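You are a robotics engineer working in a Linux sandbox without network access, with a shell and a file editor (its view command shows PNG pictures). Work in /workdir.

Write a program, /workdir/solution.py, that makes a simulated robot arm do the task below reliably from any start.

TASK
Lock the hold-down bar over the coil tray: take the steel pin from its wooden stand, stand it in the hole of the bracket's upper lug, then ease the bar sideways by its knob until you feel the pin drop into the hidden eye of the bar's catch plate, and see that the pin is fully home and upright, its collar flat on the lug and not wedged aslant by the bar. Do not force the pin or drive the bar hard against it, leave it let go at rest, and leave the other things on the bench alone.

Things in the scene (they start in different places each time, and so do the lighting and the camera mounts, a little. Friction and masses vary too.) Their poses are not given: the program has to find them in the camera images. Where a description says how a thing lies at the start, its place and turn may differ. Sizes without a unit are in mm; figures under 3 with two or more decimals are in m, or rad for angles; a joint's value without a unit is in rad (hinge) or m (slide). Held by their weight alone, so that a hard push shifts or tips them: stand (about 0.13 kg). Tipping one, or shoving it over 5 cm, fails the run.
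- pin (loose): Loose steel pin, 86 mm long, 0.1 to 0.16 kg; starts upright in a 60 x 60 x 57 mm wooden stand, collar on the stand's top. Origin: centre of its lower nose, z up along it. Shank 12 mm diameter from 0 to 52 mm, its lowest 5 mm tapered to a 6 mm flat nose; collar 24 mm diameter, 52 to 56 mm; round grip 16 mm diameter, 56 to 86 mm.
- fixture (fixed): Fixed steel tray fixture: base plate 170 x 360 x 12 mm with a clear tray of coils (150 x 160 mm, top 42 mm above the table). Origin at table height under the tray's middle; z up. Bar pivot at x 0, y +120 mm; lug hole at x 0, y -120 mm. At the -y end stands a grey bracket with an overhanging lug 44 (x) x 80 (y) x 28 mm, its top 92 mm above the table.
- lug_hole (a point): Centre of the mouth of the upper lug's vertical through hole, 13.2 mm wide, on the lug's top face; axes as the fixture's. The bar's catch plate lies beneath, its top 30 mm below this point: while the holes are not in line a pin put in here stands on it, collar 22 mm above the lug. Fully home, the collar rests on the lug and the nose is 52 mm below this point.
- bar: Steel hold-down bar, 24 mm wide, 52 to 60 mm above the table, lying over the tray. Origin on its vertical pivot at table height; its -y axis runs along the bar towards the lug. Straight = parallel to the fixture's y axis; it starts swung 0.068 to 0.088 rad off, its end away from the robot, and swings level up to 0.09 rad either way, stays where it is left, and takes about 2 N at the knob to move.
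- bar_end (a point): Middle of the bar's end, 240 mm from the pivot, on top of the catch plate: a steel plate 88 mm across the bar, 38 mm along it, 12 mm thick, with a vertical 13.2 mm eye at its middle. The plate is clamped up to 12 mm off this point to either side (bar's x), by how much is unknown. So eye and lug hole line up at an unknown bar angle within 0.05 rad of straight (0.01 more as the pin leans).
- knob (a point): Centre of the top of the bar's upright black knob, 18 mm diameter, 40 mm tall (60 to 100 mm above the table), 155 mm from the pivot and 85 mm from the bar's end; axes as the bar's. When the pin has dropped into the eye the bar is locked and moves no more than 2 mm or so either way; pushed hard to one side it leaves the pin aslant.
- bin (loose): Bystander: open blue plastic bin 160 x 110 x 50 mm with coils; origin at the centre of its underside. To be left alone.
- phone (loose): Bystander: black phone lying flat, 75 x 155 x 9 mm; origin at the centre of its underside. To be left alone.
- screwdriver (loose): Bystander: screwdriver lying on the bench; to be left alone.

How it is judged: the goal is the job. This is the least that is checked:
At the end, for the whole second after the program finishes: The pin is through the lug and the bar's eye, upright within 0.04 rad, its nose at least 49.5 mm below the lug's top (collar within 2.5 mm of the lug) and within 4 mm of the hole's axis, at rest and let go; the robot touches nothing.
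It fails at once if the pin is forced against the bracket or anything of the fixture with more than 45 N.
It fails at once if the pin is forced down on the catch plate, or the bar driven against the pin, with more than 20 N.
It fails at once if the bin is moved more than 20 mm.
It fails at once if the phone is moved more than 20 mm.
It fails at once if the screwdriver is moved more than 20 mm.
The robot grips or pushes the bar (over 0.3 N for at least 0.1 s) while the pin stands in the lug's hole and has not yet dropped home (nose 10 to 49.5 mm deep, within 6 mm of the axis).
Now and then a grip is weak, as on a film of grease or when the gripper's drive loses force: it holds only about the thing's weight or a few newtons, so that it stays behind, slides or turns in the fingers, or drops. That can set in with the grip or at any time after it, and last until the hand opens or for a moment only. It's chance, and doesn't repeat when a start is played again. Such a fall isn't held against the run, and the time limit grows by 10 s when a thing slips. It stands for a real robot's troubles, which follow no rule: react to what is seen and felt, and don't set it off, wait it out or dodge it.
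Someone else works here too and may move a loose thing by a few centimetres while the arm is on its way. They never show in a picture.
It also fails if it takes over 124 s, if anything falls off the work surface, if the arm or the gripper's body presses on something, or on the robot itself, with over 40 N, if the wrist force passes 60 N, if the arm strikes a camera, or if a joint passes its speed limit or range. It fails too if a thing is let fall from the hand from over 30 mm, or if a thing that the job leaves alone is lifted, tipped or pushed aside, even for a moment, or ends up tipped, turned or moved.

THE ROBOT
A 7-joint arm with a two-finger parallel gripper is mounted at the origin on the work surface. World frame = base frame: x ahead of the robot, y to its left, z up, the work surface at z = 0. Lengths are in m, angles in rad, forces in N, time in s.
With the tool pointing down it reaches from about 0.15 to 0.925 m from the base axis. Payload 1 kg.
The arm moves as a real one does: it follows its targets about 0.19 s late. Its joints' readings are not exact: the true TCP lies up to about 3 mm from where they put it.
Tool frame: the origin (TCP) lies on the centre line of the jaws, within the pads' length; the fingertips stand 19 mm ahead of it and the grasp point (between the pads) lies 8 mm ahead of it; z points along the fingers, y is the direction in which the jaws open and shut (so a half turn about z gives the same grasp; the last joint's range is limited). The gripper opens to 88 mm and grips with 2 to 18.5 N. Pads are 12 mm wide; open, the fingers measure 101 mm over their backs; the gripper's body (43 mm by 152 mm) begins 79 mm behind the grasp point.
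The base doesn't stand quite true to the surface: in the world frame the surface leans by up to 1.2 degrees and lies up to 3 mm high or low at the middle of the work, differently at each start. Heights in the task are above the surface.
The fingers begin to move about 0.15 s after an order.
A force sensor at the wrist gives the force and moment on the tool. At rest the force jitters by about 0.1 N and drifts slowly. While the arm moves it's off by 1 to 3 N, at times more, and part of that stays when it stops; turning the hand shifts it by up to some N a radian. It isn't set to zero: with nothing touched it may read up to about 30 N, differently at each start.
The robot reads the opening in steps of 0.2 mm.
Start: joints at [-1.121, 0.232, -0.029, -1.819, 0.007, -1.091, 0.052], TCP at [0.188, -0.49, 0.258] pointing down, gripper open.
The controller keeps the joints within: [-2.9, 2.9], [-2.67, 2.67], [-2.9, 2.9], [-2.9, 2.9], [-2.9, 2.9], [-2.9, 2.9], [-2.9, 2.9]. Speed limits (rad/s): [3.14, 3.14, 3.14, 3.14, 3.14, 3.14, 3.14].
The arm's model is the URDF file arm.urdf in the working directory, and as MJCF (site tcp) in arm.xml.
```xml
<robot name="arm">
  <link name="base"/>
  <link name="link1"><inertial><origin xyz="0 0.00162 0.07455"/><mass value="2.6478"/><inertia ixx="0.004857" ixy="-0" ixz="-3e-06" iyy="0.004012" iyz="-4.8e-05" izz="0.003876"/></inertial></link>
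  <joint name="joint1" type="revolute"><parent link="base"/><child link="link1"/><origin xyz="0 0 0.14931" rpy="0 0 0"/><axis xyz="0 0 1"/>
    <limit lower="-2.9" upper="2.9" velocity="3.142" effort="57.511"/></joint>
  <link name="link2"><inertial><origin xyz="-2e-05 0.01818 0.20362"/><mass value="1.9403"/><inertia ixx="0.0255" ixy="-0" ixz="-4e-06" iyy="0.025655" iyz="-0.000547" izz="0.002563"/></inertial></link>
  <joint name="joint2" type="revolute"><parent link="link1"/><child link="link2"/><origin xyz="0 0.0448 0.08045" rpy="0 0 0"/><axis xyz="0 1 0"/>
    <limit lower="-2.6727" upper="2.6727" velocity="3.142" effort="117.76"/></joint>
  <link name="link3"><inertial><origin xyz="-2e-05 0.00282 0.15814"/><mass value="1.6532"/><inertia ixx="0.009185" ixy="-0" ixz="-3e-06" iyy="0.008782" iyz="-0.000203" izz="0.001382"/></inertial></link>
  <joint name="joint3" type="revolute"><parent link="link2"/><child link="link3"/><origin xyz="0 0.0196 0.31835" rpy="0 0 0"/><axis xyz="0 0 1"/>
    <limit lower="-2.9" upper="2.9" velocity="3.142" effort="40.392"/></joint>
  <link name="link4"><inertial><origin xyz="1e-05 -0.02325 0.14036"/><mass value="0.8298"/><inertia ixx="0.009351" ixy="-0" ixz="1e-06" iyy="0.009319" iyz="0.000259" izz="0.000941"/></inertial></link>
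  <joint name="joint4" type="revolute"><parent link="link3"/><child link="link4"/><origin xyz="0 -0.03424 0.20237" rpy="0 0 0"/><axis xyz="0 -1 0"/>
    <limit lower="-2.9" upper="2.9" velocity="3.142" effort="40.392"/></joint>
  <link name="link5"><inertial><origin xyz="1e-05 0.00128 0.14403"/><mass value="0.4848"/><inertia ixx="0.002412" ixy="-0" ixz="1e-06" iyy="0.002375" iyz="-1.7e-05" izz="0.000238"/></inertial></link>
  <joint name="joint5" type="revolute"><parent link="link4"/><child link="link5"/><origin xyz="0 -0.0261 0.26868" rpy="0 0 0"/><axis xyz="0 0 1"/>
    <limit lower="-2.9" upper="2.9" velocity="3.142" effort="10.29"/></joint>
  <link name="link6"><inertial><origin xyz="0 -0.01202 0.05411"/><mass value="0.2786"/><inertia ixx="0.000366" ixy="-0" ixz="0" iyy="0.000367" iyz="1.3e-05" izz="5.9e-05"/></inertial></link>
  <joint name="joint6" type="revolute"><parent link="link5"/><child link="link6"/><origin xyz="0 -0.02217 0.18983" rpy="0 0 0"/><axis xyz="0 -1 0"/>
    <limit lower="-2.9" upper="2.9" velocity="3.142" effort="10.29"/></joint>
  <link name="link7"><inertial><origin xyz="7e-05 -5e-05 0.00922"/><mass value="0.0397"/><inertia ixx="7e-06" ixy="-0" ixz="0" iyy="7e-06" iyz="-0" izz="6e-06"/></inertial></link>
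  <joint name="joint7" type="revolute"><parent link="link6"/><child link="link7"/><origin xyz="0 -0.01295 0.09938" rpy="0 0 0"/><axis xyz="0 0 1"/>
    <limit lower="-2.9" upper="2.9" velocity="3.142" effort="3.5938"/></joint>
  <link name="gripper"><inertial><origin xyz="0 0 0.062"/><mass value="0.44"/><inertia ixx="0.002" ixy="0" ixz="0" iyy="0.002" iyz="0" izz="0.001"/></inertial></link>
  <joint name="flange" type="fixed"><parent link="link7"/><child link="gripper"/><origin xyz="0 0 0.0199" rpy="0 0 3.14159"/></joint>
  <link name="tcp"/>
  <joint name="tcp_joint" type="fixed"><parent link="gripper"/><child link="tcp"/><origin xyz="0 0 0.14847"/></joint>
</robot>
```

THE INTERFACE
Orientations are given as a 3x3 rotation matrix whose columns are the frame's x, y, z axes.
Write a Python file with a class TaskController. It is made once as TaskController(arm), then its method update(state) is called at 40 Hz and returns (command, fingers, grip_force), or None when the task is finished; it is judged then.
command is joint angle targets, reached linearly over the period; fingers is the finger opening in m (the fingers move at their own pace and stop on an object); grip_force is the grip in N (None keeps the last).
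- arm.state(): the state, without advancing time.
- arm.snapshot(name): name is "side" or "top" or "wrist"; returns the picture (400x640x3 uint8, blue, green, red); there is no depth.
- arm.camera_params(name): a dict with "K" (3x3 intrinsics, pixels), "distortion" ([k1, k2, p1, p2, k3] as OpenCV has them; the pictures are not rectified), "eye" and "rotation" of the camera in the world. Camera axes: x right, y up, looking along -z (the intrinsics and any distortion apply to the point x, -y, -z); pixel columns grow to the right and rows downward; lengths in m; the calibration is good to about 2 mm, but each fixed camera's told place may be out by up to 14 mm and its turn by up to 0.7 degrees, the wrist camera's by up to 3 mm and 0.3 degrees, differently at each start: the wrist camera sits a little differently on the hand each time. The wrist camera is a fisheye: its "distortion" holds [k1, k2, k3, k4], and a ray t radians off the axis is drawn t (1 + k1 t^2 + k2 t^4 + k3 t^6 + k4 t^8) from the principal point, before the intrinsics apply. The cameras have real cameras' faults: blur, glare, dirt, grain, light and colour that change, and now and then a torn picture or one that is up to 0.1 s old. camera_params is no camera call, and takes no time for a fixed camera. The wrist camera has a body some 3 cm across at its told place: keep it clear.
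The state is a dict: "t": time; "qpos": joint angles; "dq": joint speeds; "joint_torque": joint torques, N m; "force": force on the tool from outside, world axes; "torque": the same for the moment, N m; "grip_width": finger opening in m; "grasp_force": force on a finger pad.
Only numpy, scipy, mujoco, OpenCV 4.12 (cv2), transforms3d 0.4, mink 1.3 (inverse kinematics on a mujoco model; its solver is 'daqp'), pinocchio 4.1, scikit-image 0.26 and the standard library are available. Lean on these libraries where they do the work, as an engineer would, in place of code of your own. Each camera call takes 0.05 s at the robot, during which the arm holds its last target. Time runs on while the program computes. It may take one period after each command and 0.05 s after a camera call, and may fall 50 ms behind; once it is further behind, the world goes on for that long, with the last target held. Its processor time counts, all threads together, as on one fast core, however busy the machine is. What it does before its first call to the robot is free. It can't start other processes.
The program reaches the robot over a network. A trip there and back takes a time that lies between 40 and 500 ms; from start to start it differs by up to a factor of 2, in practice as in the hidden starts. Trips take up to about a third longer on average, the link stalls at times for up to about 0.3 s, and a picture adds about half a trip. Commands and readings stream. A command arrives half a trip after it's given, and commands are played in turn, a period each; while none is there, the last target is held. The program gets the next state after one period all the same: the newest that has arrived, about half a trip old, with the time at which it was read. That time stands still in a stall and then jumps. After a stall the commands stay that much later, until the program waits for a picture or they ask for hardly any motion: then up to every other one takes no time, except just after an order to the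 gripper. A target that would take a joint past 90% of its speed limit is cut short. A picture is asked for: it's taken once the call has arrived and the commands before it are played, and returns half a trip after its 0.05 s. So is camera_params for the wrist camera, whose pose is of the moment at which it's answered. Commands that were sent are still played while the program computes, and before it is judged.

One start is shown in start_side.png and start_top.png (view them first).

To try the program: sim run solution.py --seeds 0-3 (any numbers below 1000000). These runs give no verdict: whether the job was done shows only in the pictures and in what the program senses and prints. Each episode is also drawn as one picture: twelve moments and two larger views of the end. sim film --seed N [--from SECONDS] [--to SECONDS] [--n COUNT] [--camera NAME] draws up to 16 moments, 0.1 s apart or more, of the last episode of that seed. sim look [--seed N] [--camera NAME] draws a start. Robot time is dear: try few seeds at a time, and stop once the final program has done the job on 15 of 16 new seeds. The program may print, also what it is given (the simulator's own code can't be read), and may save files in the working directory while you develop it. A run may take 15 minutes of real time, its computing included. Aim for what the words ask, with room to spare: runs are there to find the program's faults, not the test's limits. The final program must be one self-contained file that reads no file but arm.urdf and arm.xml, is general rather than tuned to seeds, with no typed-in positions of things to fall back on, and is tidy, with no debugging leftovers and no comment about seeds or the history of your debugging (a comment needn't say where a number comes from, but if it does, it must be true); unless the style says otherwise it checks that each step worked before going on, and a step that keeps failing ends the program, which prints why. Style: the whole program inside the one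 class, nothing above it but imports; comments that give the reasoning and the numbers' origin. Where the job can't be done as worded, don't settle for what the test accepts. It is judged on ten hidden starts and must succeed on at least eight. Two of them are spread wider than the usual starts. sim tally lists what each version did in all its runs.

View /workdir/start_side.png

View /workdir/start_top.png

```bash
cd /workdir; ls -la; cat arm.xml; sim --help; sim run --help; sim look --help; sim film --help; nproc
```

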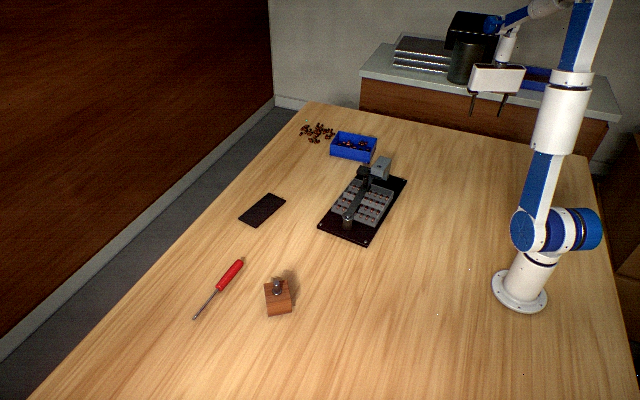

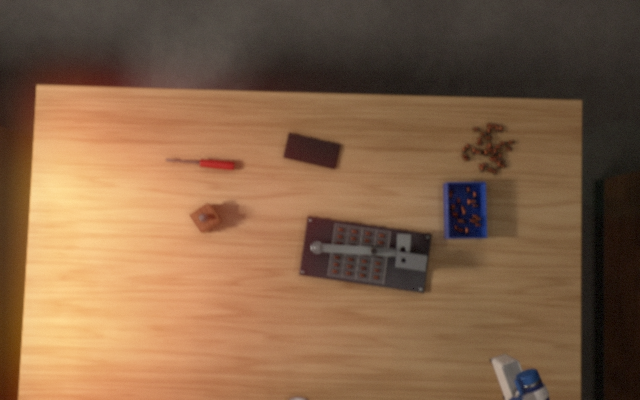

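```text
total 804
drwxr-xr-x  3 agent agent   4096 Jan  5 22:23 .
drwxr-xr-x 23 root  root    4096 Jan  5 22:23 ..
-rw-r--r--  1 agent agent   3444 Jan  1  1970 arm.urdf
-rw-r--r--  1 agent agent   2384 Jan  1  1970 arm.xml
drwxr-xr-x  2 agent agent   4096 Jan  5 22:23 pics
-rw-r--r--  1 agent agent 465545 Jan  1  1970 start_side.png
-rw-r--r--  1 agent agent 334328 Jan  1  1970 start_top.png
<mujoco model="arm">
  <compiler angle="radian" eulerseq="XYZ"/>
  <worldbody>
    <body name="link1" pos="0 0 0.14931" euler="0 0 0">
      <joint name="joint1" axis="0 0 1" range="-2.9 2.9" armature="1.02"/>
      <inertial pos="0 0.00162 0.07455" mass="2.6478" fullinertia="0.004857 0.004012 0.003876 -0 -3e-06 -4.8e-05"/>
      <body name="link2" pos="0 0.0448 0.08045" euler="0 0 0">
        <joint name="joint2" axis="0 1 0" range="-2.6727 2.6727" armature="2.56"/>
        <inertial pos="-2e-05 0.01818 0.20362" mass="1.9403" fullinertia="0.0255 0.025655 0.002563 -0 -4e-06 -0.000547"/>
        <body name="link3" pos="0 0.0196 0.31835" euler="0 0 0">
          <joint name="joint3" axis="0 0 1" range="-2.9 2.9" armature="0.622"/>
          <inertial pos="-2e-05 0.00282 0.15814" mass="1.6532" fullinertia="0.009185 0.008782 0.001382 -0 -3e-06 -0.000203"/>
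          <body name="link4" pos="0 -0.03424 0.20237" euler="0 0 0">
            <joint name="joint4" axis="0 -1 0" range="-2.9 2.9" armature="0.621"/>
            <inertial pos="1e-05 -0.02325 0.14036" mass="0.8298" fullinertia="0.009351 0.009319 0.000941 -0 1e-06 0.000259"/>
            <body name="link5" pos="0 -0.0261 0.26868" euler="0 0 0">
              <joint name="joint5" axis="0 0 1" range="-2.9 2.9" armature="0.0447"/>
              <inertial pos="1e-05 0.00128 0.14403" mass="0.4848" fullinertia="0.002412 0.002375 0.000238 -0 1e-06 -1.7e-05"/>
              <body name="link6" pos="0 -0.02217 0.18983" euler="0 0 0">
                <joint name="joint6" axis="0 -1 0" range="-2.9 2.9" armature="0.0347"/>
                <inertial pos="0 -0.01202 0.05411" mass="0.2786" fullinertia="0.000366 0.000367 5.9e-05 -0 0 1.3e-05"/>
                <body name="link7" pos="0 -0.01295 0.09938" euler="0 0 0">
                  <joint name="joint7" axis="0 0 1" range="-2.9 2.9" armature="0.00593"/>
                  <inertial pos="7e-05 -5e-05 0.00922" mass="0.0397" fullinertia="7e-06 7e-06 6e-06 -0 0 -0"/>
                  <body name="gripper" pos="0 0 0.0199" euler="0 0 3.14159">
                    <inertial pos="0 0 0.062" mass="0.44" diaginertia="0.002 0.002 0.001"/>
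                    <site name="tcp" pos="0 0 0.14847"/>
                  </body>
                </body>
              </body>
            </body>
          </body>
        </body>
      </body>
    </body>
  </worldbody>
</mujoco>usage: sim [-h] {run,look,film,tally} ...

positional arguments:
  {run,look,film,tally}

options:
  -h, --help            show this help message and exit
usage: sim run [-h] [--seeds SEEDS] [--film] program

positional arguments:
  program

options:
  -h, --help     show this help message and exit
  --seeds SEEDS
  --film
usage: sim look [-h] [--seed SEED] [--camera CAMERA]

options:
  -h, --help       show this help message and exit
  --seed SEED
  --camera CAMERA
usage: sim film [-h] [--seed SEED] [--from START] [--to STOP] [--n N]
                [--camera CAMERA]

options:
  -h, --help       show this help message and exit
  --seed SEED
  --from START
  --to STOP
  --n N
  --camera CAMERA
4
```

```bash
cd /workdir; for s in 0 1 2 3 4 5; do sim look --seed $s; done; sim look --seed 0 --camera wrist; ls -la pics; sim tally
```

```text
picture: /workdir/pics/look_1.png
picture: /workdir/pics/look_2.png
picture: /workdir/pics/look_3.png
picture: /workdir/pics/look_4.png
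picture: /workdir/pics/look_5.png
picture: /workdir/pics/look_6.png
picture: /workdir/pics/look_7.png
total 2644
drwxr-xr-x 2 agent agent   4096 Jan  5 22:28 .
drwxr-xr-x 3 agent agent   4096 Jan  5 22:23 ..
-rw-r--r-- 1 agent agent 374026 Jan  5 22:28 look_1.png
-rw-r--r-- 1 agent agent 379546 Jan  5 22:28 look_2.png
-rw-r--r-- 1 agent agent 366410 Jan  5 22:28 look_3.png
-rw-r--r-- 1 agent agent 377242 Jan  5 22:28 look_4.png
-rw-r--r-- 1 agent agent 500331 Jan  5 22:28 look_5.png
-rw-r--r-- 1 agent agent 408439 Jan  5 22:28 look_6.png
-rw-r--r-- 1 agent agent 275926 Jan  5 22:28 look_7.png
no runs yet
```

```bash
cd /workdir; python -c "
import cv2,numpy as np
I=[cv2.imread(f'pics/look_{i}.png') for i in range(1,8)];print([i.shape for i in I])
I.append(I[0]*0)
cv2.imwrite('m.png',np.vstack([np.hstack(I[i:i+2]) for i in range(0,8,2)]))"
```

View /workdir/m.png

```text
[(400, 640, 3), (400, 640, 3), (400, 640, 3), (400, 640, 3), (400, 640, 3), (400, 640, 3), (400, 640, 3)]
```

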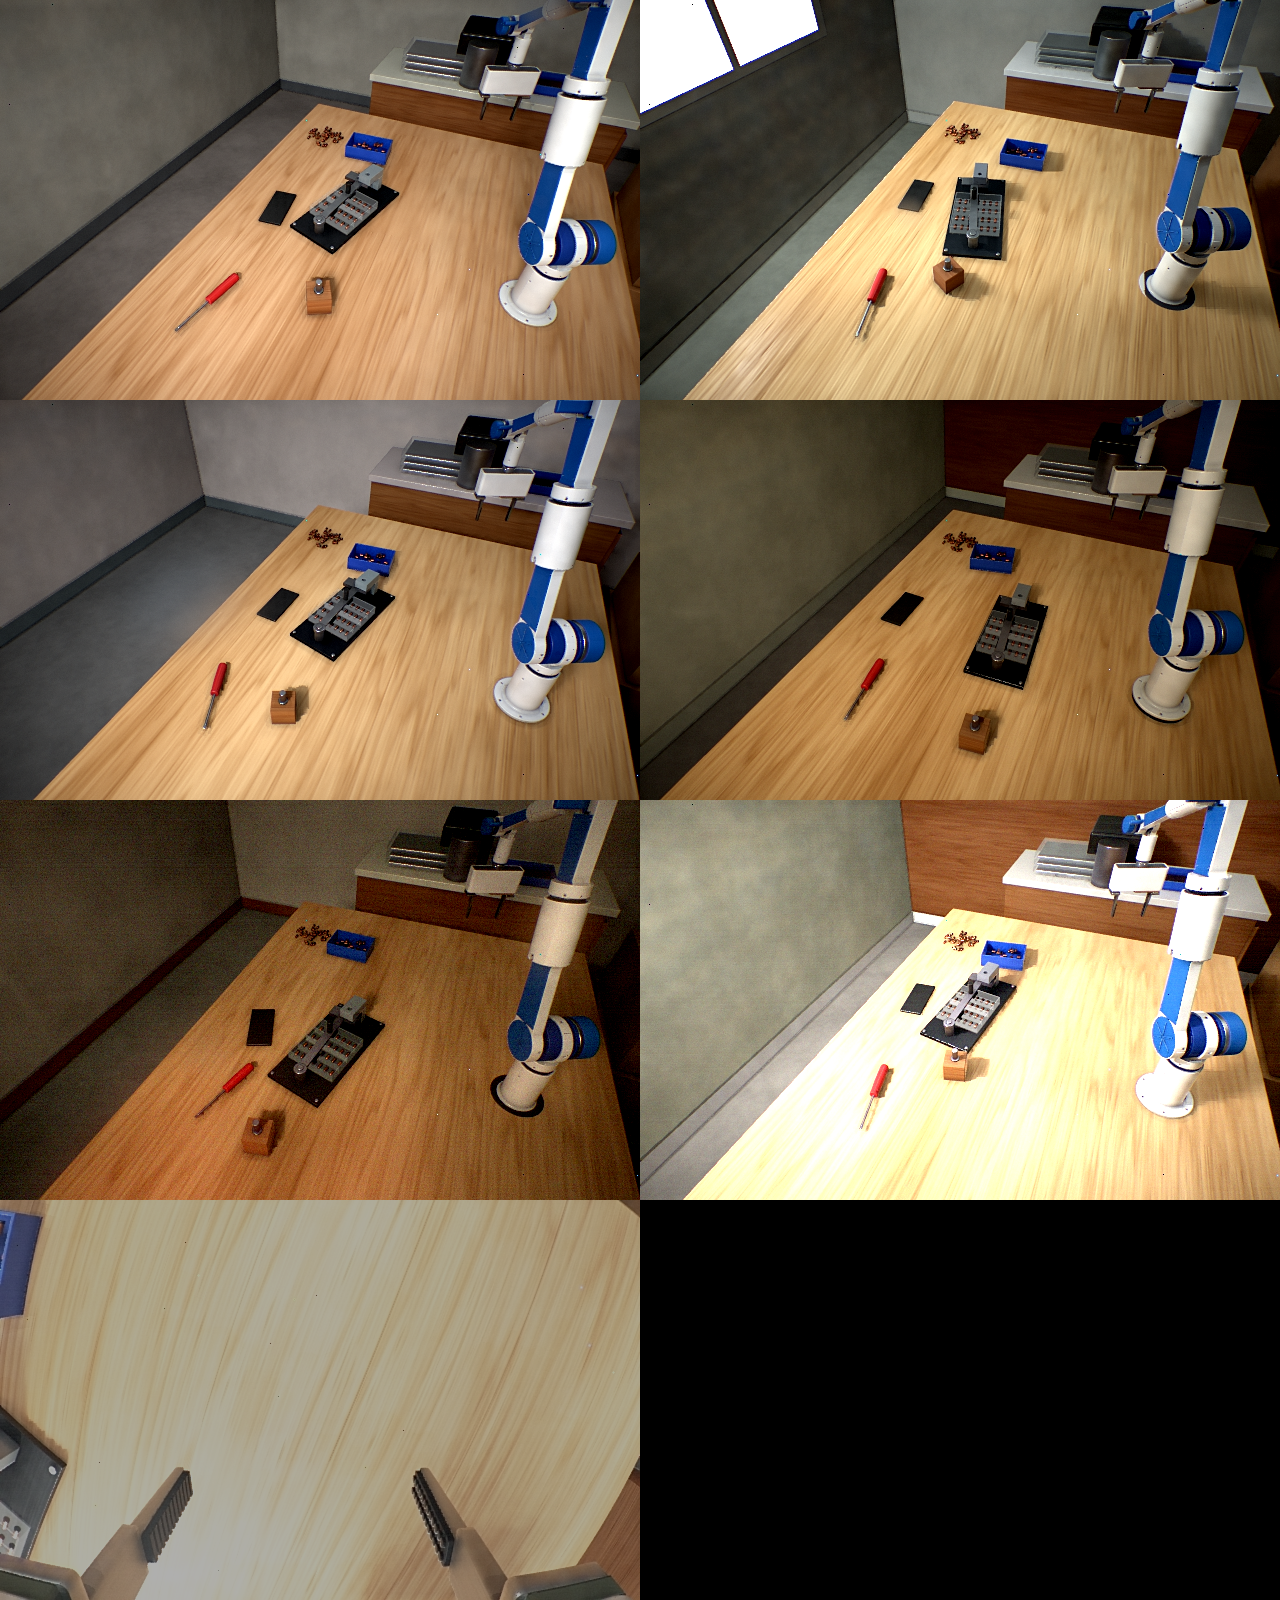

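```bash
cd /workdir; mkdir -p d; cat > p0.py <<'E'
import numpy as np, pickle, time, mujoco, os
np.set_printoptions(precision=4,suppress=True,linewidth=150)
class TaskController:
    def __init__(s,arm):
        s.arm=arm; s.m=mujoco.MjModel.from_xml_path('arm.xml'); s.d=mujoco.MjData(s.m)
    def update(s,st):
        print(st)
        out={}
        for n in ['top','side','wrist']:
            im=s.arm.snapshot(n); t1=s.arm.state()['t']; p=s.arm.camera_params(n); out[n]=(im,p); print(n,t1,s.arm.state()['t'],p)
        s.d.qpos[:]=st['qpos']; mujoco.mj_kinematics(s.m,s.d)
        R=s.d.site_xmat[0].reshape(3,3);x=s.d.site_xpos[0]
        print(R,x,R.T@(np.array(p['eye'])-x),R.T@np.array(p['rotation']))
        pickle.dump(out,open(f'd/p0_{time.time():.3f}.pkl','wb'))
        return None
E
time sim run p0.py --seeds 0-5; ls d pics
```

```text
seed 0: ran (4.03 s)
  peaks (forces smoothed over 0.04 s; joint_speed as a share of its limit): {'wrist_N': 0.01, 'joint_speed': 0.0}
  printed:
    {'t': 0.0, 'qpos': array([-1.1205,  0.2315, -0.0286, -1.8203,  0.0076, -1.0911,  0.0521]), 'dq': array([-0.003 , -0.0015, -0.0021, -0.0003,  0.0018,  0.0048,  0.0009]), 'joint_torque': array([ -0.0967, -13.0397,  -0.3727,   5.8818,  -0.2288,   0.0407,   0.0301]), 'force': array([  4.9372,   9.4148, -15.7651]), 'torque': array([ 0.3085, -0.0181,  0.0838]), 'grasp_force': 0.0, 'grip_width': 0.088191}
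    top 0.5167 0.5167 {'K': array([[605.5,   0. , 315.6],
           [  0. , 605.5, 208.2],
           [  0. ,   0. ,   1. ]]), 'distortion': array([0.0188, 0.    , 0.    , 0.    , 0.    ]), 'eye': array([ 0.493 , -0.0709,  1.7657]), 'rotation': array([[-0.013 ,  0.9975, -0.0689],
           [-0.9999, -0.0138, -0.0099],
           [-0.0108,  0.0688,  0.9976]])}
    side 1.2417 1.2417 {'K': array([[381.4611,   0.    , 319.5   ],
           [  0.    , 381.4611, 199.5   ],
           [  0.    ,   0.    ,   1.    ]]), 'distortion': array([-0.,  0.,  0.,  0.,  0.]), 'eye': array([0.2631, 0.7366, 0.8343]), 'rotation': array([[-0.912 ,  0.2813, -0.2987],
           [-0.41  , -0.5987,  0.688 ],
           [ 0.0147,  0.7499,  0.6614]])}
    wrist 1.975 2.475 {'K': array([[419.3,   0. , 319.5],
           [  0. , 419. , 199.5],
           [  0. ,   0. ,   1. ]]), 'distortion': array([-0.012,  0.   ,  0.   ,  0.   ]), 'eye': array([ 0.2075, -0.5628,  0.3857]), 'rotation': array([[-0.9335,  0.3438,  0.1023],
           [-0.3587, -0.8955, -0.2634],
           [ 0.001 , -0.2826,  0.9592]])}
    [[ 0.3586 -0.9335 -0.0003]
     [-0.9335 -0.3586  0.0012]
     [-0.0012 -0.0001 -1.    ]] [ 0.1882 -0.4896  0.2571] [ 0.0751  0.0082 -0.1287] [[ 0.      0.9596  0.2814]
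     [ 1.      0.0003 -0.0011]
     [-0.0012  0.2814 -0.9596]]
seed 1: ran (4.33 s)
  peaks (forces smoothed over 0.04 s; joint_speed as a share of its limit): {'wrist_N': 0.01, 'joint_speed': 0.0}
  printed:
    {'t': 0.0, 'qpos': array([-1.1205,  0.2315, -0.0287, -1.8203,  0.0076, -1.091 ,  0.0521]), 'dq': array([-0.0025, -0.0003,  0.0035,  0.0028,  0.0017,  0.0017,  0.0016]), 'joint_torque': array([  0.1317, -13.0762,  -0.233 ,   5.9042,  -0.1826,   0.0504,   0.0295]), 'force': array([ 1.3815, -9.0285, -4.0667]), 'torque': array([ 0.0259, -0.0105,  0.0145]), 'grasp_force': 0.0, 'grip_width': 0.088191}
    top 0.525 0.525 {'K': array([[605.5,   0. , 315.6],
           [  0. , 605.5, 208.2],
           [  0. ,   0. ,   1. ]]), 'distortion': array([0.0188, 0.    , 0.    , 0.    , 0.    ]), 'eye': array([ 0.4945, -0.0357,  1.7797]), 'rotation': array([[-0.02  ,  0.998 , -0.0599],
           [-0.9998, -0.0204, -0.0063],
           [-0.0075,  0.0598,  0.9982]])}
    side 1.4417 1.4417 {'K': array([[381.4611,   0.    , 319.5   ],
           [  0.    , 381.4611, 199.5   ],
           [  0.    ,   0.    ,   1.    ]]), 'distortion': array([-0.,  0.,  0.,  0.,  0.]), 'eye': array([0.2765, 0.7603, 0.8426]), 'rotation': array([[-0.9257,  0.2514, -0.2826],
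           [-0.3782, -0.6097,  0.6965],
           [ 0.0028,  0.7517,  0.6595]])}
    wrist 2.275 2.7833 {'K': array([[419.3,   0. , 319.5],
           [  0. , 419. , 199.5],
           [  0. ,   0. ,   1. ]]), 'distortion': array([-0.012,  0.   ,  0.   ,  0.   ]), 'eye': array([ 0.2075, -0.5628,  0.3857]), 'rotation': array([[-0.9335,  0.3437,  0.1023],
           [-0.3586, -0.8955, -0.2634],
           [ 0.0011, -0.2826,  0.9592]])}
    [[ 0.3586 -0.9335 -0.0003]
     [-0.9335 -0.3586  0.0011]
     [-0.0012 -0.0001 -1.    ]] [ 0.1881 -0.4896  0.2571] [ 0.0751  0.0082 -0.1287] [[ 0.      0.9596  0.2814]
     [ 1.      0.0003 -0.0011]
     [-0.0012  0.2814 -0.9596]]
seed 2: ran (3.94 s)
  peaks (forces smoothed over 0.04 s; joint_speed as a share of its limit): {'wrist_N': 0.01, 'joint_speed': 0.0}
  printed:
    {'t': 0.0, 'qpos': array([-1.1205,  0.2322, -0.0286, -1.8203,  0.0076, -1.091 ,  0.0521]), 'dq': array([ 0.0018,  0.0011,  0.0017, -0.0022,  0.0017,  0.0008,  0.0005]), 'joint_torque': array([ -0.1496, -10.7516,  -0.4358,   5.8817,  -0.2241,   0.0473,  -0.0052]), 'force': array([ -0.3698,  -3.3968, -13.5433]), 'torque': array([ 0.0822, -0.1984,  0.0461]), 'grasp_force': 0.0, 'grip_width': 0.088191}
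    top 0.5 0.5 {'K': array([[605.5,   0. , 315.6],
           [  0. , 605.5, 208.2],
           [  0. ,   0. ,   1. ]]), 'distortion': array([0.0188, 0.    , 0.    , 0.    , 0.    ]), 'eye': array([ 0.4771, -0.0494,  1.7912]), 'rotation': array([[ 0.0133,  0.9966, -0.0816],
           [-0.9999,  0.0134,  0.0009],
           [ 0.002 ,  0.0815,  0.9967]])}
    side 1.225 1.225 {'K': array([[381.4611,   0.    , 319.5   ],
           [  0.    , 381.4611, 199.5   ],
           [  0.    ,   0.    ,   1.    ]]), 'distortion': array([-0.,  0.,  0.,  0.,  0.]), 'eye': array([0.2581, 0.7562, 0.8707]), 'rotation': array([[-0.9126,  0.2635, -0.3127],
           [-0.4088, -0.6099,  0.679 ],
           [-0.0118,  0.7474,  0.6642]])}
    wrist 1.95 2.4083 {'K': array([[419.3,   0. , 319.5],
           [  0. , 419. , 199.5],
           [  0. ,   0. ,   1. ]]), 'distortion': array([-0.012,  0.   ,  0.   ,  0.   ]), 'eye': array([ 0.2076, -0.5629,  0.3853]), 'rotation': array([[-0.9335,  0.3437,  0.1026],
           [-0.3587, -0.8954, -0.264 ],
           [ 0.0011, -0.2832,  0.9591]])}
    [[ 0.3587 -0.9335 -0.0006]
     [-0.9335 -0.3587  0.0017]
     [-0.0018 -0.0001 -1.    ]] [ 0.1882 -0.4896  0.2568] [ 0.0751  0.0082 -0.1287] [[-0.      0.9596  0.2815]
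     [ 1.      0.0003 -0.0011]
     [-0.0011  0.2814 -0.9596]]
seed 3: ran (3.88 s)
  peaks (forces smoothed over 0.04 s; joint_speed as a share of its limit): {'wrist_N': 0.01, 'joint_speed': 0.0}
  printed:
    {'t': 0.0, 'qpos': array([-1.1205,  0.2315, -0.0286, -1.8203,  0.0076, -1.091 ,  0.0521]), 'dq': array([ 0.0004,  0.0014, -0.0006, -0.0013,  0.0002, -0.0008,  0.0003]), 'joint_torque': array([ -0.2091, -13.2684,  -0.5134,   5.8002,  -0.2329,   0.0458,   0.0364]), 'force': array([4.46  , 0.026 , 0.5023]), 'torque': array([-0.0063, -0.0609,  0.0315]), 'grasp_force': 0.0, 'grip_width': 0.088191}
    top 0.4667 0.4667 {'K': array([[605.5,   0. , 315.6],
           [  0. , 605.5, 208.2],
           [  0. ,   0. ,   1. ]]), 'distortion': array([0.0188, 0.    , 0.    , 0.    , 0.    ]), 'eye': array([ 0.46  , -0.0511,  1.7865]), 'rotation': array([[ 0.0238,  0.9971, -0.0726],
           [-0.9997,  0.0233, -0.0071],
           [-0.0054,  0.0728,  0.9973]])}
    side 1.1833 1.1833 {'K': array([[381.4611,   0.    , 319.5   ],
           [  0.    , 381.4611, 199.5   ],
           [  0.    ,   0.    ,   1.    ]]), 'distortion': array([-0.,  0.,  0.,  0.,  0.]), 'eye': array([0.2258, 0.7726, 0.8224]), 'rotation': array([[-0.9185,  0.2374, -0.3163],
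           [-0.3954, -0.5729,  0.7179],
           [-0.0107,  0.7845,  0.6201]])}
    wrist 1.85 2.35 {'K': array([[419.3,   0. , 319.5],
           [  0. , 419. , 199.5],
           [  0. ,   0. ,   1. ]]), 'distortion': array([-0.012,  0.   ,  0.   ,  0.   ]), 'eye': array([ 0.2076, -0.5628,  0.3857]), 'rotation': array([[-0.9335,  0.3438,  0.1023],
           [-0.3587, -0.8955, -0.2634],
           [ 0.001 , -0.2825,  0.9593]])}
    [[ 0.3587 -0.9335 -0.0003]
     [-0.9335 -0.3587  0.0011]
     [-0.0011 -0.0001 -1.    ]] [ 0.1882 -0.4896  0.2571] [ 0.0751  0.0082 -0.1287] [[ 0.      0.9596  0.2814]
     [ 1.      0.0003 -0.0011]
     [-0.0012  0.2814 -0.9596]]
seed 4: ran (3.38 s)
  peaks (forces smoothed over 0.04 s; joint_speed as a share of its limit): {'wrist_N': 0.01, 'joint_speed': 0.0}
  printed:
    {'t': 0.0, 'qpos': array([-1.1205,  0.2315, -0.0286, -1.8203,  0.0076, -1.091 ,  0.0521]), 'dq': array([-0.0007, -0.0015, -0.0013,  0.0001,  0.0013, -0.0004, -0.0003]), 'joint_torque': array([  0.1112, -13.2107,  -0.3052,   5.8553,  -0.2206,   0.0779,  -0.0132]), 'force': array([-11.1497,  -0.9725,  -3.3497]), 'torque': array([-0.0407,  0.3005,  0.0891]), 'grasp_force': 0.0, 'grip_width': 0.088191}
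    top 0.4083 0.4083 {'K': array([[605.5,   0. , 315.6],
           [  0. , 605.5, 208.2],
           [  0. ,   0. ,   1. ]]), 'distortion': array([0.0188, 0.    , 0.    , 0.    , 0.    ]), 'eye': array([ 0.4886, -0.0456,  1.7822]), 'rotation': array([[ 0.0067,  0.9978, -0.0666],
           [-0.9999,  0.0061, -0.008 ],
           [-0.0076,  0.0667,  0.9977]])}
    side 0.975 0.975 {'K': array([[381.4611,   0.    , 319.5   ],
           [  0.    , 381.4611, 199.5   ],
           [  0.    ,   0.    ,   1.    ]]), 'distortion': array([-0.,  0.,  0.,  0.,  0.]), 'eye': array([0.2879, 0.7325, 0.8569]), 'rotation': array([[-0.9299,  0.2602, -0.2599],
           [-0.3672, -0.6198,  0.6935],
           [ 0.0194,  0.7404,  0.6719]])}
    wrist 1.5083 1.9 {'K': array([[419.3,   0. , 319.5],
           [  0. , 419. , 199.5],
           [  0. ,   0. ,   1. ]]), 'distortion': array([-0.012,  0.   ,  0.   ,  0.   ]), 'eye': array([ 0.2075, -0.5628,  0.3857]), 'rotation': array([[-0.9335,  0.3437,  0.1023],
           [-0.3586, -0.8955, -0.2634],
           [ 0.0011, -0.2826,  0.9593]])}
    [[ 0.3586 -0.9335 -0.0003]
     [-0.9335 -0.3586  0.0011]
     [-0.0012 -0.0001 -1.    ]] [ 0.1881 -0.4896  0.2571] [ 0.0751  0.0082 -0.1287] [[-0.      0.9596  0.2814]
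     [ 1.      0.0003 -0.0011]
     [-0.0012  0.2814 -0.9596]]
seed 5: ran (3.52 s)
  peaks (forces smoothed over 0.04 s; joint_speed as a share of its limit): {'wrist_N': 0.01, 'joint_speed': 0.0}
  printed:
    {'t': 0.0, 'qpos': array([-1.1205,  0.2315, -0.0286, -1.8203,  0.0076, -1.0911,  0.0521]), 'dq': array([-0.0013, -0.0029,  0.0005, -0.0003,  0.0012, -0.0037, -0.0019]), 'joint_torque': array([ -0.1113, -12.9719,  -0.3793,   5.8566,  -0.2446,   0.0456,   0.0434]), 'force': array([  2.1235, -11.0625,  -2.1742]), 'torque': array([-0.7543, -0.0788, -0.3202]), 'grasp_force': 0.0, 'grip_width': 0.088191}
    top 0.4167 0.4167 {'K': array([[605.5,   0. , 315.6],
           [  0. , 605.5, 208.2],
           [  0. ,   0. ,   1. ]]), 'distortion': array([0.0188, 0.    , 0.    , 0.    , 0.    ]), 'eye': array([ 0.4798, -0.0588,  1.7669]), 'rotation': array([[-0.0216,  0.9975, -0.0674],
           [-0.9998, -0.0219, -0.0042],
           [-0.0056,  0.0673,  0.9977]])}
    side 1.0167 1.0167 {'K': array([[381.4611,   0.    , 319.5   ],
           [  0.    , 381.4611, 199.5   ],
           [  0.    ,   0.    ,   1.    ]]), 'distortion': array([-0.,  0.,  0.,  0.,  0.]), 'eye': array([0.2416, 0.7406, 0.8609]), 'rotation': array([[-0.9213,  0.2337, -0.3108],
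           [-0.3877, -0.6145,  0.6871],
           [-0.0304,  0.7535,  0.6568]])}
    wrist 1.6333 2.0417 {'K': array([[419.3,   0. , 319.5],
           [  0. , 419. , 199.5],
           [  0. ,   0. ,   1. ]]), 'distortion': array([-0.012,  0.   ,  0.   ,  0.   ]), 'eye': array([ 0.2075, -0.5628,  0.3857]), 'rotation': array([[-0.9335,  0.3438,  0.1023],
           [-0.3587, -0.8955, -0.2634],
           [ 0.001 , -0.2826,  0.9592]])}
    [[ 0.3587 -0.9335 -0.0003]
     [-0.9335 -0.3587  0.0012]
     [-0.0012 -0.0001 -1.    ]] [ 0.1882 -0.4896  0.2571] [ 0.0751  0.0082 -0.1287] [[-0.      0.9596  0.2814]
     [ 1.      0.0003 -0.0011]
     [-0.0012  0.2814 -0.9596]]
6 run
d:
p0_1799188319.592.pkl
p0_1799188319.970.pkl
p0_1799188319.981.pkl
p0_1799188320.295.pkl
p0_1799188325.201.pkl
p0_1799188325.548.pkl

pics:
look_1.png
look_2.png
look_3.png
look_4.png
look_5.png
look_6.png
look_7.png

real	0m13.318s
user	0m0.030s
sys	0m0.017s
```

```bash
cd /workdir; python -c "
import cv2,numpy as np,glob,pickle
I=[pickle.load(open(f,'rb'))['top'][0] for f in sorted(glob.glob('d/p0*'))]
cv2.imwrite('m.png',np.vstack([np.hstack(I[i:i+2]) for i in range(0,6,2)]))"
```

View /workdir/m.png

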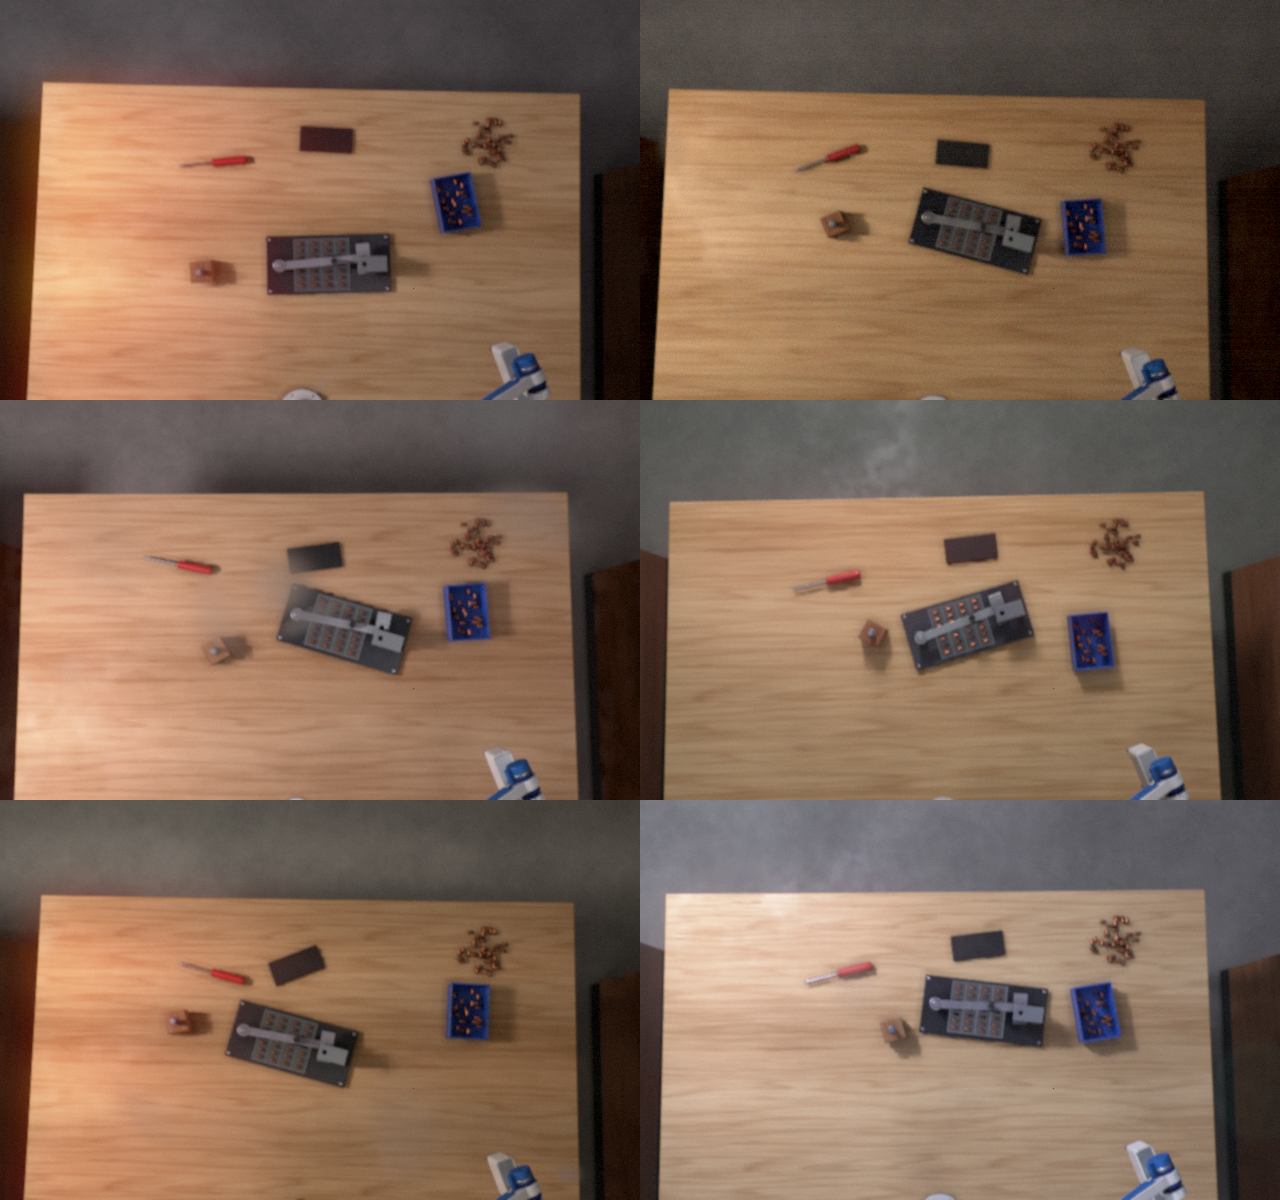

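```bash
cd /workdir; cat > base.py <<'E'
import cv2
import mink
import mujoco
import numpy as np
from scipy import ndimage
from scipy.spatial.transform import Rotation


class TaskController:
    DT = 0.025
    def __init__(self, arm):
        cv2.setNumThreads(1)
        self.arm = arm
        self.model = mujoco.MjModel.from_xml_path("arm.xml")
        self.data = mujoco.MjData(self.model)
        self.ik = mink.Configuration(self.model)
        self.reach = mink.FrameTask("tcp", "site", position_cost=1.0, orientation_cost=0.3)
        self.posture = mink.PostureTask(self.model, cost=[1e-4, 1e-4, 1e-2, 1e-4, 1e-3, 1e-4, 1e-4])
        self.opening, self.squeeze = 0.088, 10.0
        self.script = self.run()

    def update(self, state):
        self.state = state
        return next(self.script, None)

    def fk(self, q):
        self.data.qpos[:] = q
        mujoco.mj_kinematics(self.model, self.data)
        return self.data.site_xpos[0].copy(), self.data.site_xmat[0].reshape(3, 3).copy()

    @staticmethod
    def rz(a):
        c, s = np.cos(a), np.sin(a)
        return np.array([[c, -s, 0], [s, c, 0], [0, 0, 1.0]])

    def down(self, yaw):
        return self.rz(yaw) @ np.diag([1.0, -1, -1])

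    def command(self, p, R):
        self.p, self.R = np.array(p), R
        self.reach.set_target(mink.SE3.from_rotation_and_translation(mink.SO3.from_matrix(R), self.p))
        rest = self.ik.q.copy(); rest[[2, 4]] *= 0.98
        self.posture.set_target(rest)
        for _ in range(2):
            self.ik.integrate_inplace(mink.solve_ik(self.ik, [self.reach, self.posture], 1.0, "daqp", damping=1e-8), 1.0)
        return self.ik.q.copy(), self.opening, self.squeeze

    def hold(self, T):
        for _ in range(round(T / self.DT)):
            yield self.ik.q.copy(), self.opening, self.squeeze

    def move(self, p, R, speed=0.25):
        p0, R0 = self.p, self.R
        w = Rotation.from_matrix(R @ R0.T).as_rotvec()
        d = np.linalg.norm(p - p0)
        n = int(max(d / speed, np.linalg.norm(w) / 1.1, 2.2*np.sqrt(d), 0.2) / self.DT)
        for u in np.arange(1, n + 1) / n:
            s = u ** 3 * (10 - 15 * u + 6 * u * u)
            yield self.command(p0 + s * (p - p0), Rotation.from_rotvec(s * w).as_matrix() @ R0)

    @staticmethod
    def project(view, points):
        c = (points - view["eye"]) @ view["rotation"] * [1, -1, -1]
        r = np.hypot(c[..., 0], c[..., 1]) + 1e-12
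        k, K = view["distortion"], view["K"]
        if len(k) == 4:
            t = np.arctan2(r, c[..., 2])
            gain = t * np.polyval([*k[::-1], 1], t * t) / r
        else:
            gain = np.polyval([k[4], k[1], k[0], 1], (r / c[..., 2]) ** 2) / c[..., 2]
        return c[..., :2] * gain[..., None] * [K[0, 0], K[1, 1]] + K[:2, 2]

    def plan_view(self, view, centre, half, step):
        a = np.arange(-half, half + step / 2, step)
        grid = centre + np.stack([*np.meshgrid(a, a), np.zeros((len(a), len(a)))], -1)
        uv = self.project(view, grid).astype(np.float32)
        return cv2.remap(view["image"], uv, None, cv2.INTER_LINEAR, borderMode=cv2.BORDER_REPLICATE).astype(np.float32), grid

    def spot_fixture(self, view):
        step = 0.006
        plan, grid = self.plan_view(view, np.array([*view["eye"][:2], 0.012]), 0.7, step)
        red = np.log(plan[..., 2] + 10)
        warm = red - np.log(plan[..., 0] + 10)
        a = np.arange(-38, 39) * step
        X, Y = np.meshgrid(a, a)
        best = (-np.inf,)
        for yaw in np.arange(-np.pi / 2, np.pi / 2, 0.05):
            x, y = X * np.cos(yaw) + Y * np.sin(yaw), Y * np.cos(yaw) - X * np.sin(yaw)
            sides = []
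            for out, along in ((x - 0.085, abs(y) < 0.18), (-x - 0.085, abs(y) < 0.18), (y - 0.18, abs(x) < 0.085), (-y - 0.18, abs(x) < 0.085)):
                kernel = along * out * np.exp(-0.5 * (out / 0.008) ** 2)
                kernel = np.where(kernel > 0, kernel / kernel[kernel > 0].sum(), kernel / -kernel[kernel < 0].sum())
                sides.append(cv2.filter2D(red, -1, kernel.astype(np.float32)))
            score = np.min(sides, 0) + np.mean(sides, 0)
            i = np.unravel_index(score.argmax(), score.shape)
            if score[i] > best[0]:
                best = (score[i], grid[i] * [1, 1, 0], yaw)
        score, origin, yaw = best
        patch = np.array([[x, y, 0.092] for x in (-0.01, 0, 0.01) for y in (-0.145, -0.155, -0.165)])
        def lug(yaw):
            u, v = self.project(view, origin + patch @ self.rz(yaw).T).T
            return np.median(ndimage.map_coordinates(view["image"][..., 0], [v, u], order=1))
        print('fix',score,lug(yaw),lug(yaw+np.pi))
        return origin, max((yaw, yaw + np.pi), key=lug)

    def spot_stands(self, view):
        step = 0.003
        plan, grid = self.plan_view(view, np.array([*view["eye"][:2], 0.065]), 0.75, step)
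        log = np.log(plan + 10)
        a = np.arange(-22, 23) * step
        r = np.hypot(*np.meshgrid(a, a))
        angle = np.arctan2(*np.meshgrid(a, a))
        mean = lambda im, mask: cv2.filter2D(im, -1, (mask / mask.sum()).astype(np.float32))
        warm, green = log[..., 2] - log[..., 0], log[..., 1]
        core = mean(warm, r < 0.008)
        sectors = [np.cos(angle - k * np.pi / 3) > 0.85 for k in range(6)]
        grey = np.min([mean(warm, s & (r > 0.016) & (r < 0.028)) for s in sectors], 0) - core
        dark = np.median([mean(green, s & (r > 0.048) & (r < 0.066)) - mean(green, s & (r > 0.016) & (r < 0.028)) for s in sectors], 0)
        score = np.clip(grey, 0, None) * np.clip(dark, 0, 0.4)
        peaks = np.argwhere((score == ndimage.maximum_filter(score, 21)) & (score > 0))
        peaks = sorted(map(tuple, peaks), key=lambda i: -score[i])[:3]
        print('stand',[(round(float(score[i]),3),grid[i][:2].round(3).tolist()) for i in peaks])
        return [grid[i] * [1, 1, 0] for i in peaks]
E
cat > t0.py <<'E'
from base import *
import glob,pickle,time
TaskController.run=lambda s:None
c=TaskController(None)
for f in sorted(glob.glob('d/p0*')):
    im,p=pickle.load(open(f,'rb'))['top']; v=dict(p,image=im);t=time.time()
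    print(c.spot_fixture(v),time.time()-t);c.spot_stands(v);print(time.time()-t)
E
python t0.py
```

```text
fix 1.1653205 69.0 80.0
(array([ 0.42601287, -0.08512521,  0.        ]), np.float64(3.220796326794898)) 1.049936056137085
stand [(0.258, [0.577, -0.405]), (0.164, [0.559, -0.48]), (0.147, [0.397, 0.288])]
1.4371700286865234
fix 1.571626 79.0 69.0
(array([ 0.55713187, -0.1133855 ,  0.        ]), np.float64(-0.22079632679489536)) 1.0489084720611572
stand [(0.257, [0.54, -0.376]), (0.233, [0.57, 0.302]), (0.2, [0.513, -0.451])]
1.4494273662567139
fix 0.79184073 122.0 99.0
(array([ 0.55500668, -0.13490055,  0.        ]), np.float64(-0.2707963267948954)) 1.0064325332641602
stand [(0.133, [0.619, -0.434]), (0.129, [0.568, -0.437]), (0.104, [0.556, -0.479])]
1.4284167289733887
fix 1.24666 110.0 80.0
(array([ 0.55046159, -0.05770211,  0.        ]), np.float64(0.2792036732051051)) 1.0226781368255615
stand [(0.212, [0.533, 0.216]), (0.167, [0.461, -0.366]), (0.126, [0.527, -0.447])]
1.4121203422546387
fix 1.2710158 84.0 99.0
(array([0.50260317, 0.03436286, 0.        ]), np.float64(2.8707963267948977)) 1.0303771495819092
stand [(0.207, [0.6, -0.442]), (0.176, [-0.261, -0.634]), (0.173, [0.066, -0.64])]
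1.4349017143249512
fix 1.3354658 122.0 125.0
(array([ 0.58975272, -0.13479681,  0.        ]), np.float64(3.0207963267948976)) 1.0743381977081299
stand [(0.158, [0.54, 0.13]), (0.122, [0.636, -0.482]), (0.105, [0.594, -0.398])]
1.501183032989502
```

```bash
cd /workdir; cat > t0.py <<'E'
from base import *
import glob,pickle,time
TaskController.run=lambda s:None
c=TaskController(None);I=[]
for f in sorted(glob.glob('d/p0*')):
    im,p=pickle.load(open(f,'rb'))['top']; v=dict(p,image=im);t=time.time()
    o,y=c.spot_fixture(v)
    pl,g=c.plan_view(v,o+[0,0,0.012],0.5,0.002); cv2.circle(pl,(250,250),3,(0,255,0));I.append(pl)
cv2.imwrite('m.png',np.vstack([np.hstack(I[i:i+3]) for i in range(0,6,3)]))
E
python t0.py
```

View /workdir/m.png

```text
fix 1.1653205 69.0 80.0
fix 1.571626 79.0 69.0
fix 0.79184073 122.0 99.0
fix 1.24666 110.0 80.0
fix 1.2710158 84.0 99.0
fix 1.3354658 122.0 125.0
[ WARN:0@7.375] global loadsave.cpp:1063 imwrite_ Unsupported depth image for selected encoder is fallbacked to CV_8U.
```

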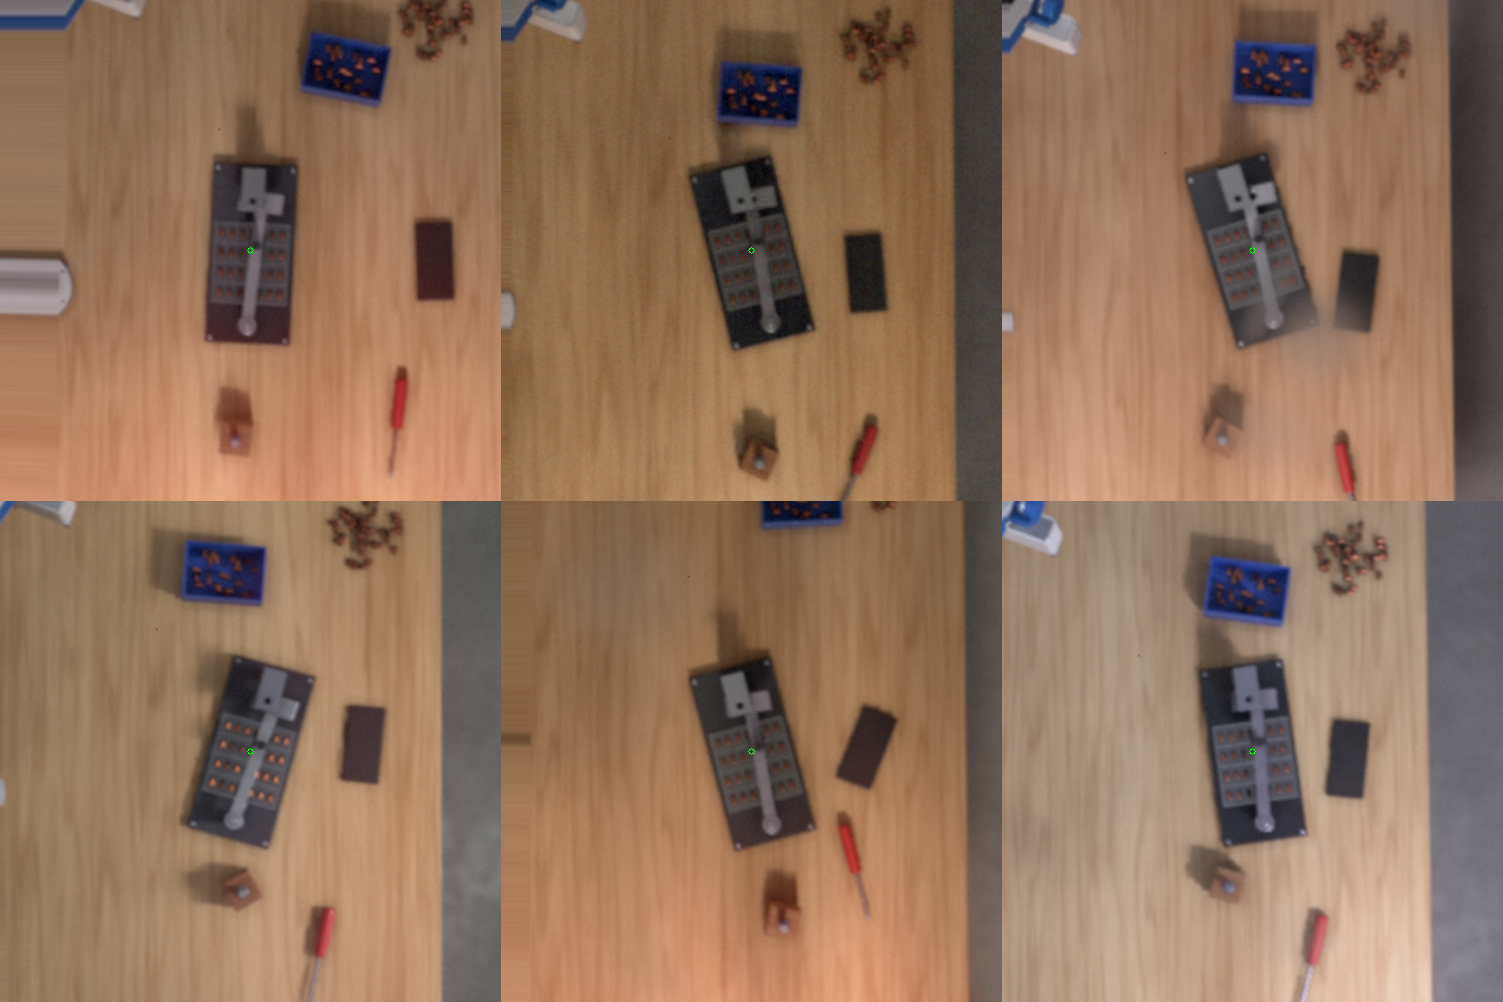

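```bash
cd /workdir; python - <<'E'
s=open('base.py').read()
a=s.index("        patch = np.array([[x, y, 0.092]"); b=s.index("    def spot_stands")
s=s[:a]+'''        x, y = (g.ravel() for g in np.meshgrid(np.arange(-0.069, 0.07, step), np.arange(-0.19, 0.14, step)))
        lug = (abs(x) < 0.022) & (abs(y + 0.142) < 0.04)
        tray = abs(y) < 0.08
        bar = (abs(x) < 0.015) & (abs(y) < 0.138)
        points = np.c_[x, y, np.select([lug, bar, tray], [0.092, 0.06, 0.042], 0.012)]
        shade = np.select([lug, tray, bar], [1, 0.5, 1], 0)
        def likeness(pose):
            u, v = self.project(view, pose[0] + points @ self.rz(pose[1]).T).T
            return np.corrcoef(shade, ndimage.map_coordinates(view["image"][..., 2], [v, u], order=1))[0, 1]
        poses = [(origin + self.rz(a) @ [0, 0.025, 0], a) for a in (yaw, yaw + np.pi)]
        print('fix',score,[likeness(p) for p in poses])
        return max(poses, key=likeness)

'''+s[b:]
s=s.replace("score = np.clip(grey, 0, None) * np.clip(dark, 0, 0.4)","""wood = mean(warm, (r > 0.016) & (r < 0.028)) - np.median(warm[green > np.median(green)])
        around = np.median([mean(green, s & (r > 0.048) & (r < 0.066)) for s in sectors], 0) - np.percentile(green, 75)
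        score = np.clip(grey, 0, None) * np.clip(dark, 0, 0.4) * np.clip(1 + wood / 0.4, 0, 1) * np.clip(1.5 + around / 0.5, 0, 1)""")
open('base.py','w').write(s)
E
cat > t0.py <<'E'
from base import *
import glob,pickle,time
TaskController.run=lambda s:None
c=TaskController(None)
for f in sorted(glob.glob('d/p0*')):
    D=pickle.load(open(f,'rb'));im,p=D['top']; v=dict(p,image=im);t=time.time()
    print(c.spot_fixture(v));c.spot_stands(v);im,p=D['side']; p['eye']=np.array(p['eye']); c.spot_stands(dict(p,image=im))
E
python t0.py
```

```text
fix 1.1653205 [np.float64(0.42698919598433827), np.float64(0.3834068959500142)]
(array([ 0.42403485, -0.06020358,  0.        ]), np.float64(0.07920367320510491))
stand [(0.147, [0.397, 0.288]), (0.027, [0.835, -0.801]), (0.026, [0.745, -0.801])]
stand [(0.249, [0.406, 0.284]), (0.024, [0.736, 0.059]), (0.007, [0.685, 0.395])]
fix 1.571626 [np.float64(0.6033276397529709), np.float64(0.4454253128260501)]
(array([ 0.56260703, -0.08899241,  0.        ]), np.float64(-0.22079632679489536))
stand [(0.233, [0.57, 0.302]), (0.029, [0.756, -0.517]), (0.012, [0.759, -0.01])]
stand [(0.236, [0.57, 0.312]), (0.042, [0.735, 0.372]), (0.024, [0.705, 0.438])]
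fix 0.79184073 [np.float64(0.39878506851974704), np.float64(0.33771080305074425)]
(array([ 0.56169415, -0.1108116 ,  0.        ]), np.float64(-0.2707963267948954))
stand [(0.06, [0.493, 0.232]), (0.009, [0.751, -0.512]), (0.007, [0.745, 0.352])]
stand [(0.174, [0.476, 0.242]), (0.019, [0.704, 0.383]), (0.01, [0.716, 0.446])]
fix 1.24666 [np.float64(0.4214210058990818), np.float64(0.3820961781203381)]
(array([ 0.54357184, -0.03367023,  0.        ]), np.float64(0.2792036732051051))
stand [(0.212, [0.533, 0.216]), (0.032, [0.734, -0.486]), (0.016, [0.8, -0.501])]
stand [(0.107, [0.541, 0.202]), (0.061, [-0.035, 0.064]), (0.048, [0.664, 0.367])]
fix 1.2710158 [np.float64(0.6088740870610411), np.float64(0.43564747174044594)]
(array([0.50929064, 0.05845182, 0.        ]), np.float64(-0.2707963267948954))
stand [(0.074, [0.567, 0.371]), (0.009, [0.726, -0.517]), (0.007, [0.774, -0.487])]
stand [(0.167, [0.576, 0.357]), (0.084, [0.474, 0.249]), (0.062, [-0.036, 0.054])]
fix 1.3354658 [np.float64(0.5609398201855846), np.float64(0.42181358435728417)]
(array([ 0.59276529, -0.10997899,  0.        ]), np.float64(-0.12079632679489527))
stand [(0.158, [0.54, 0.13]), (0.014, [0.741, -0.509]), (0.014, [0.804, -0.524])]
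stand [(0.061, [-0.445, -0.009]), (0.022, [0.746, 0.009]), (0.022, [-0.037, 0.045])]
```

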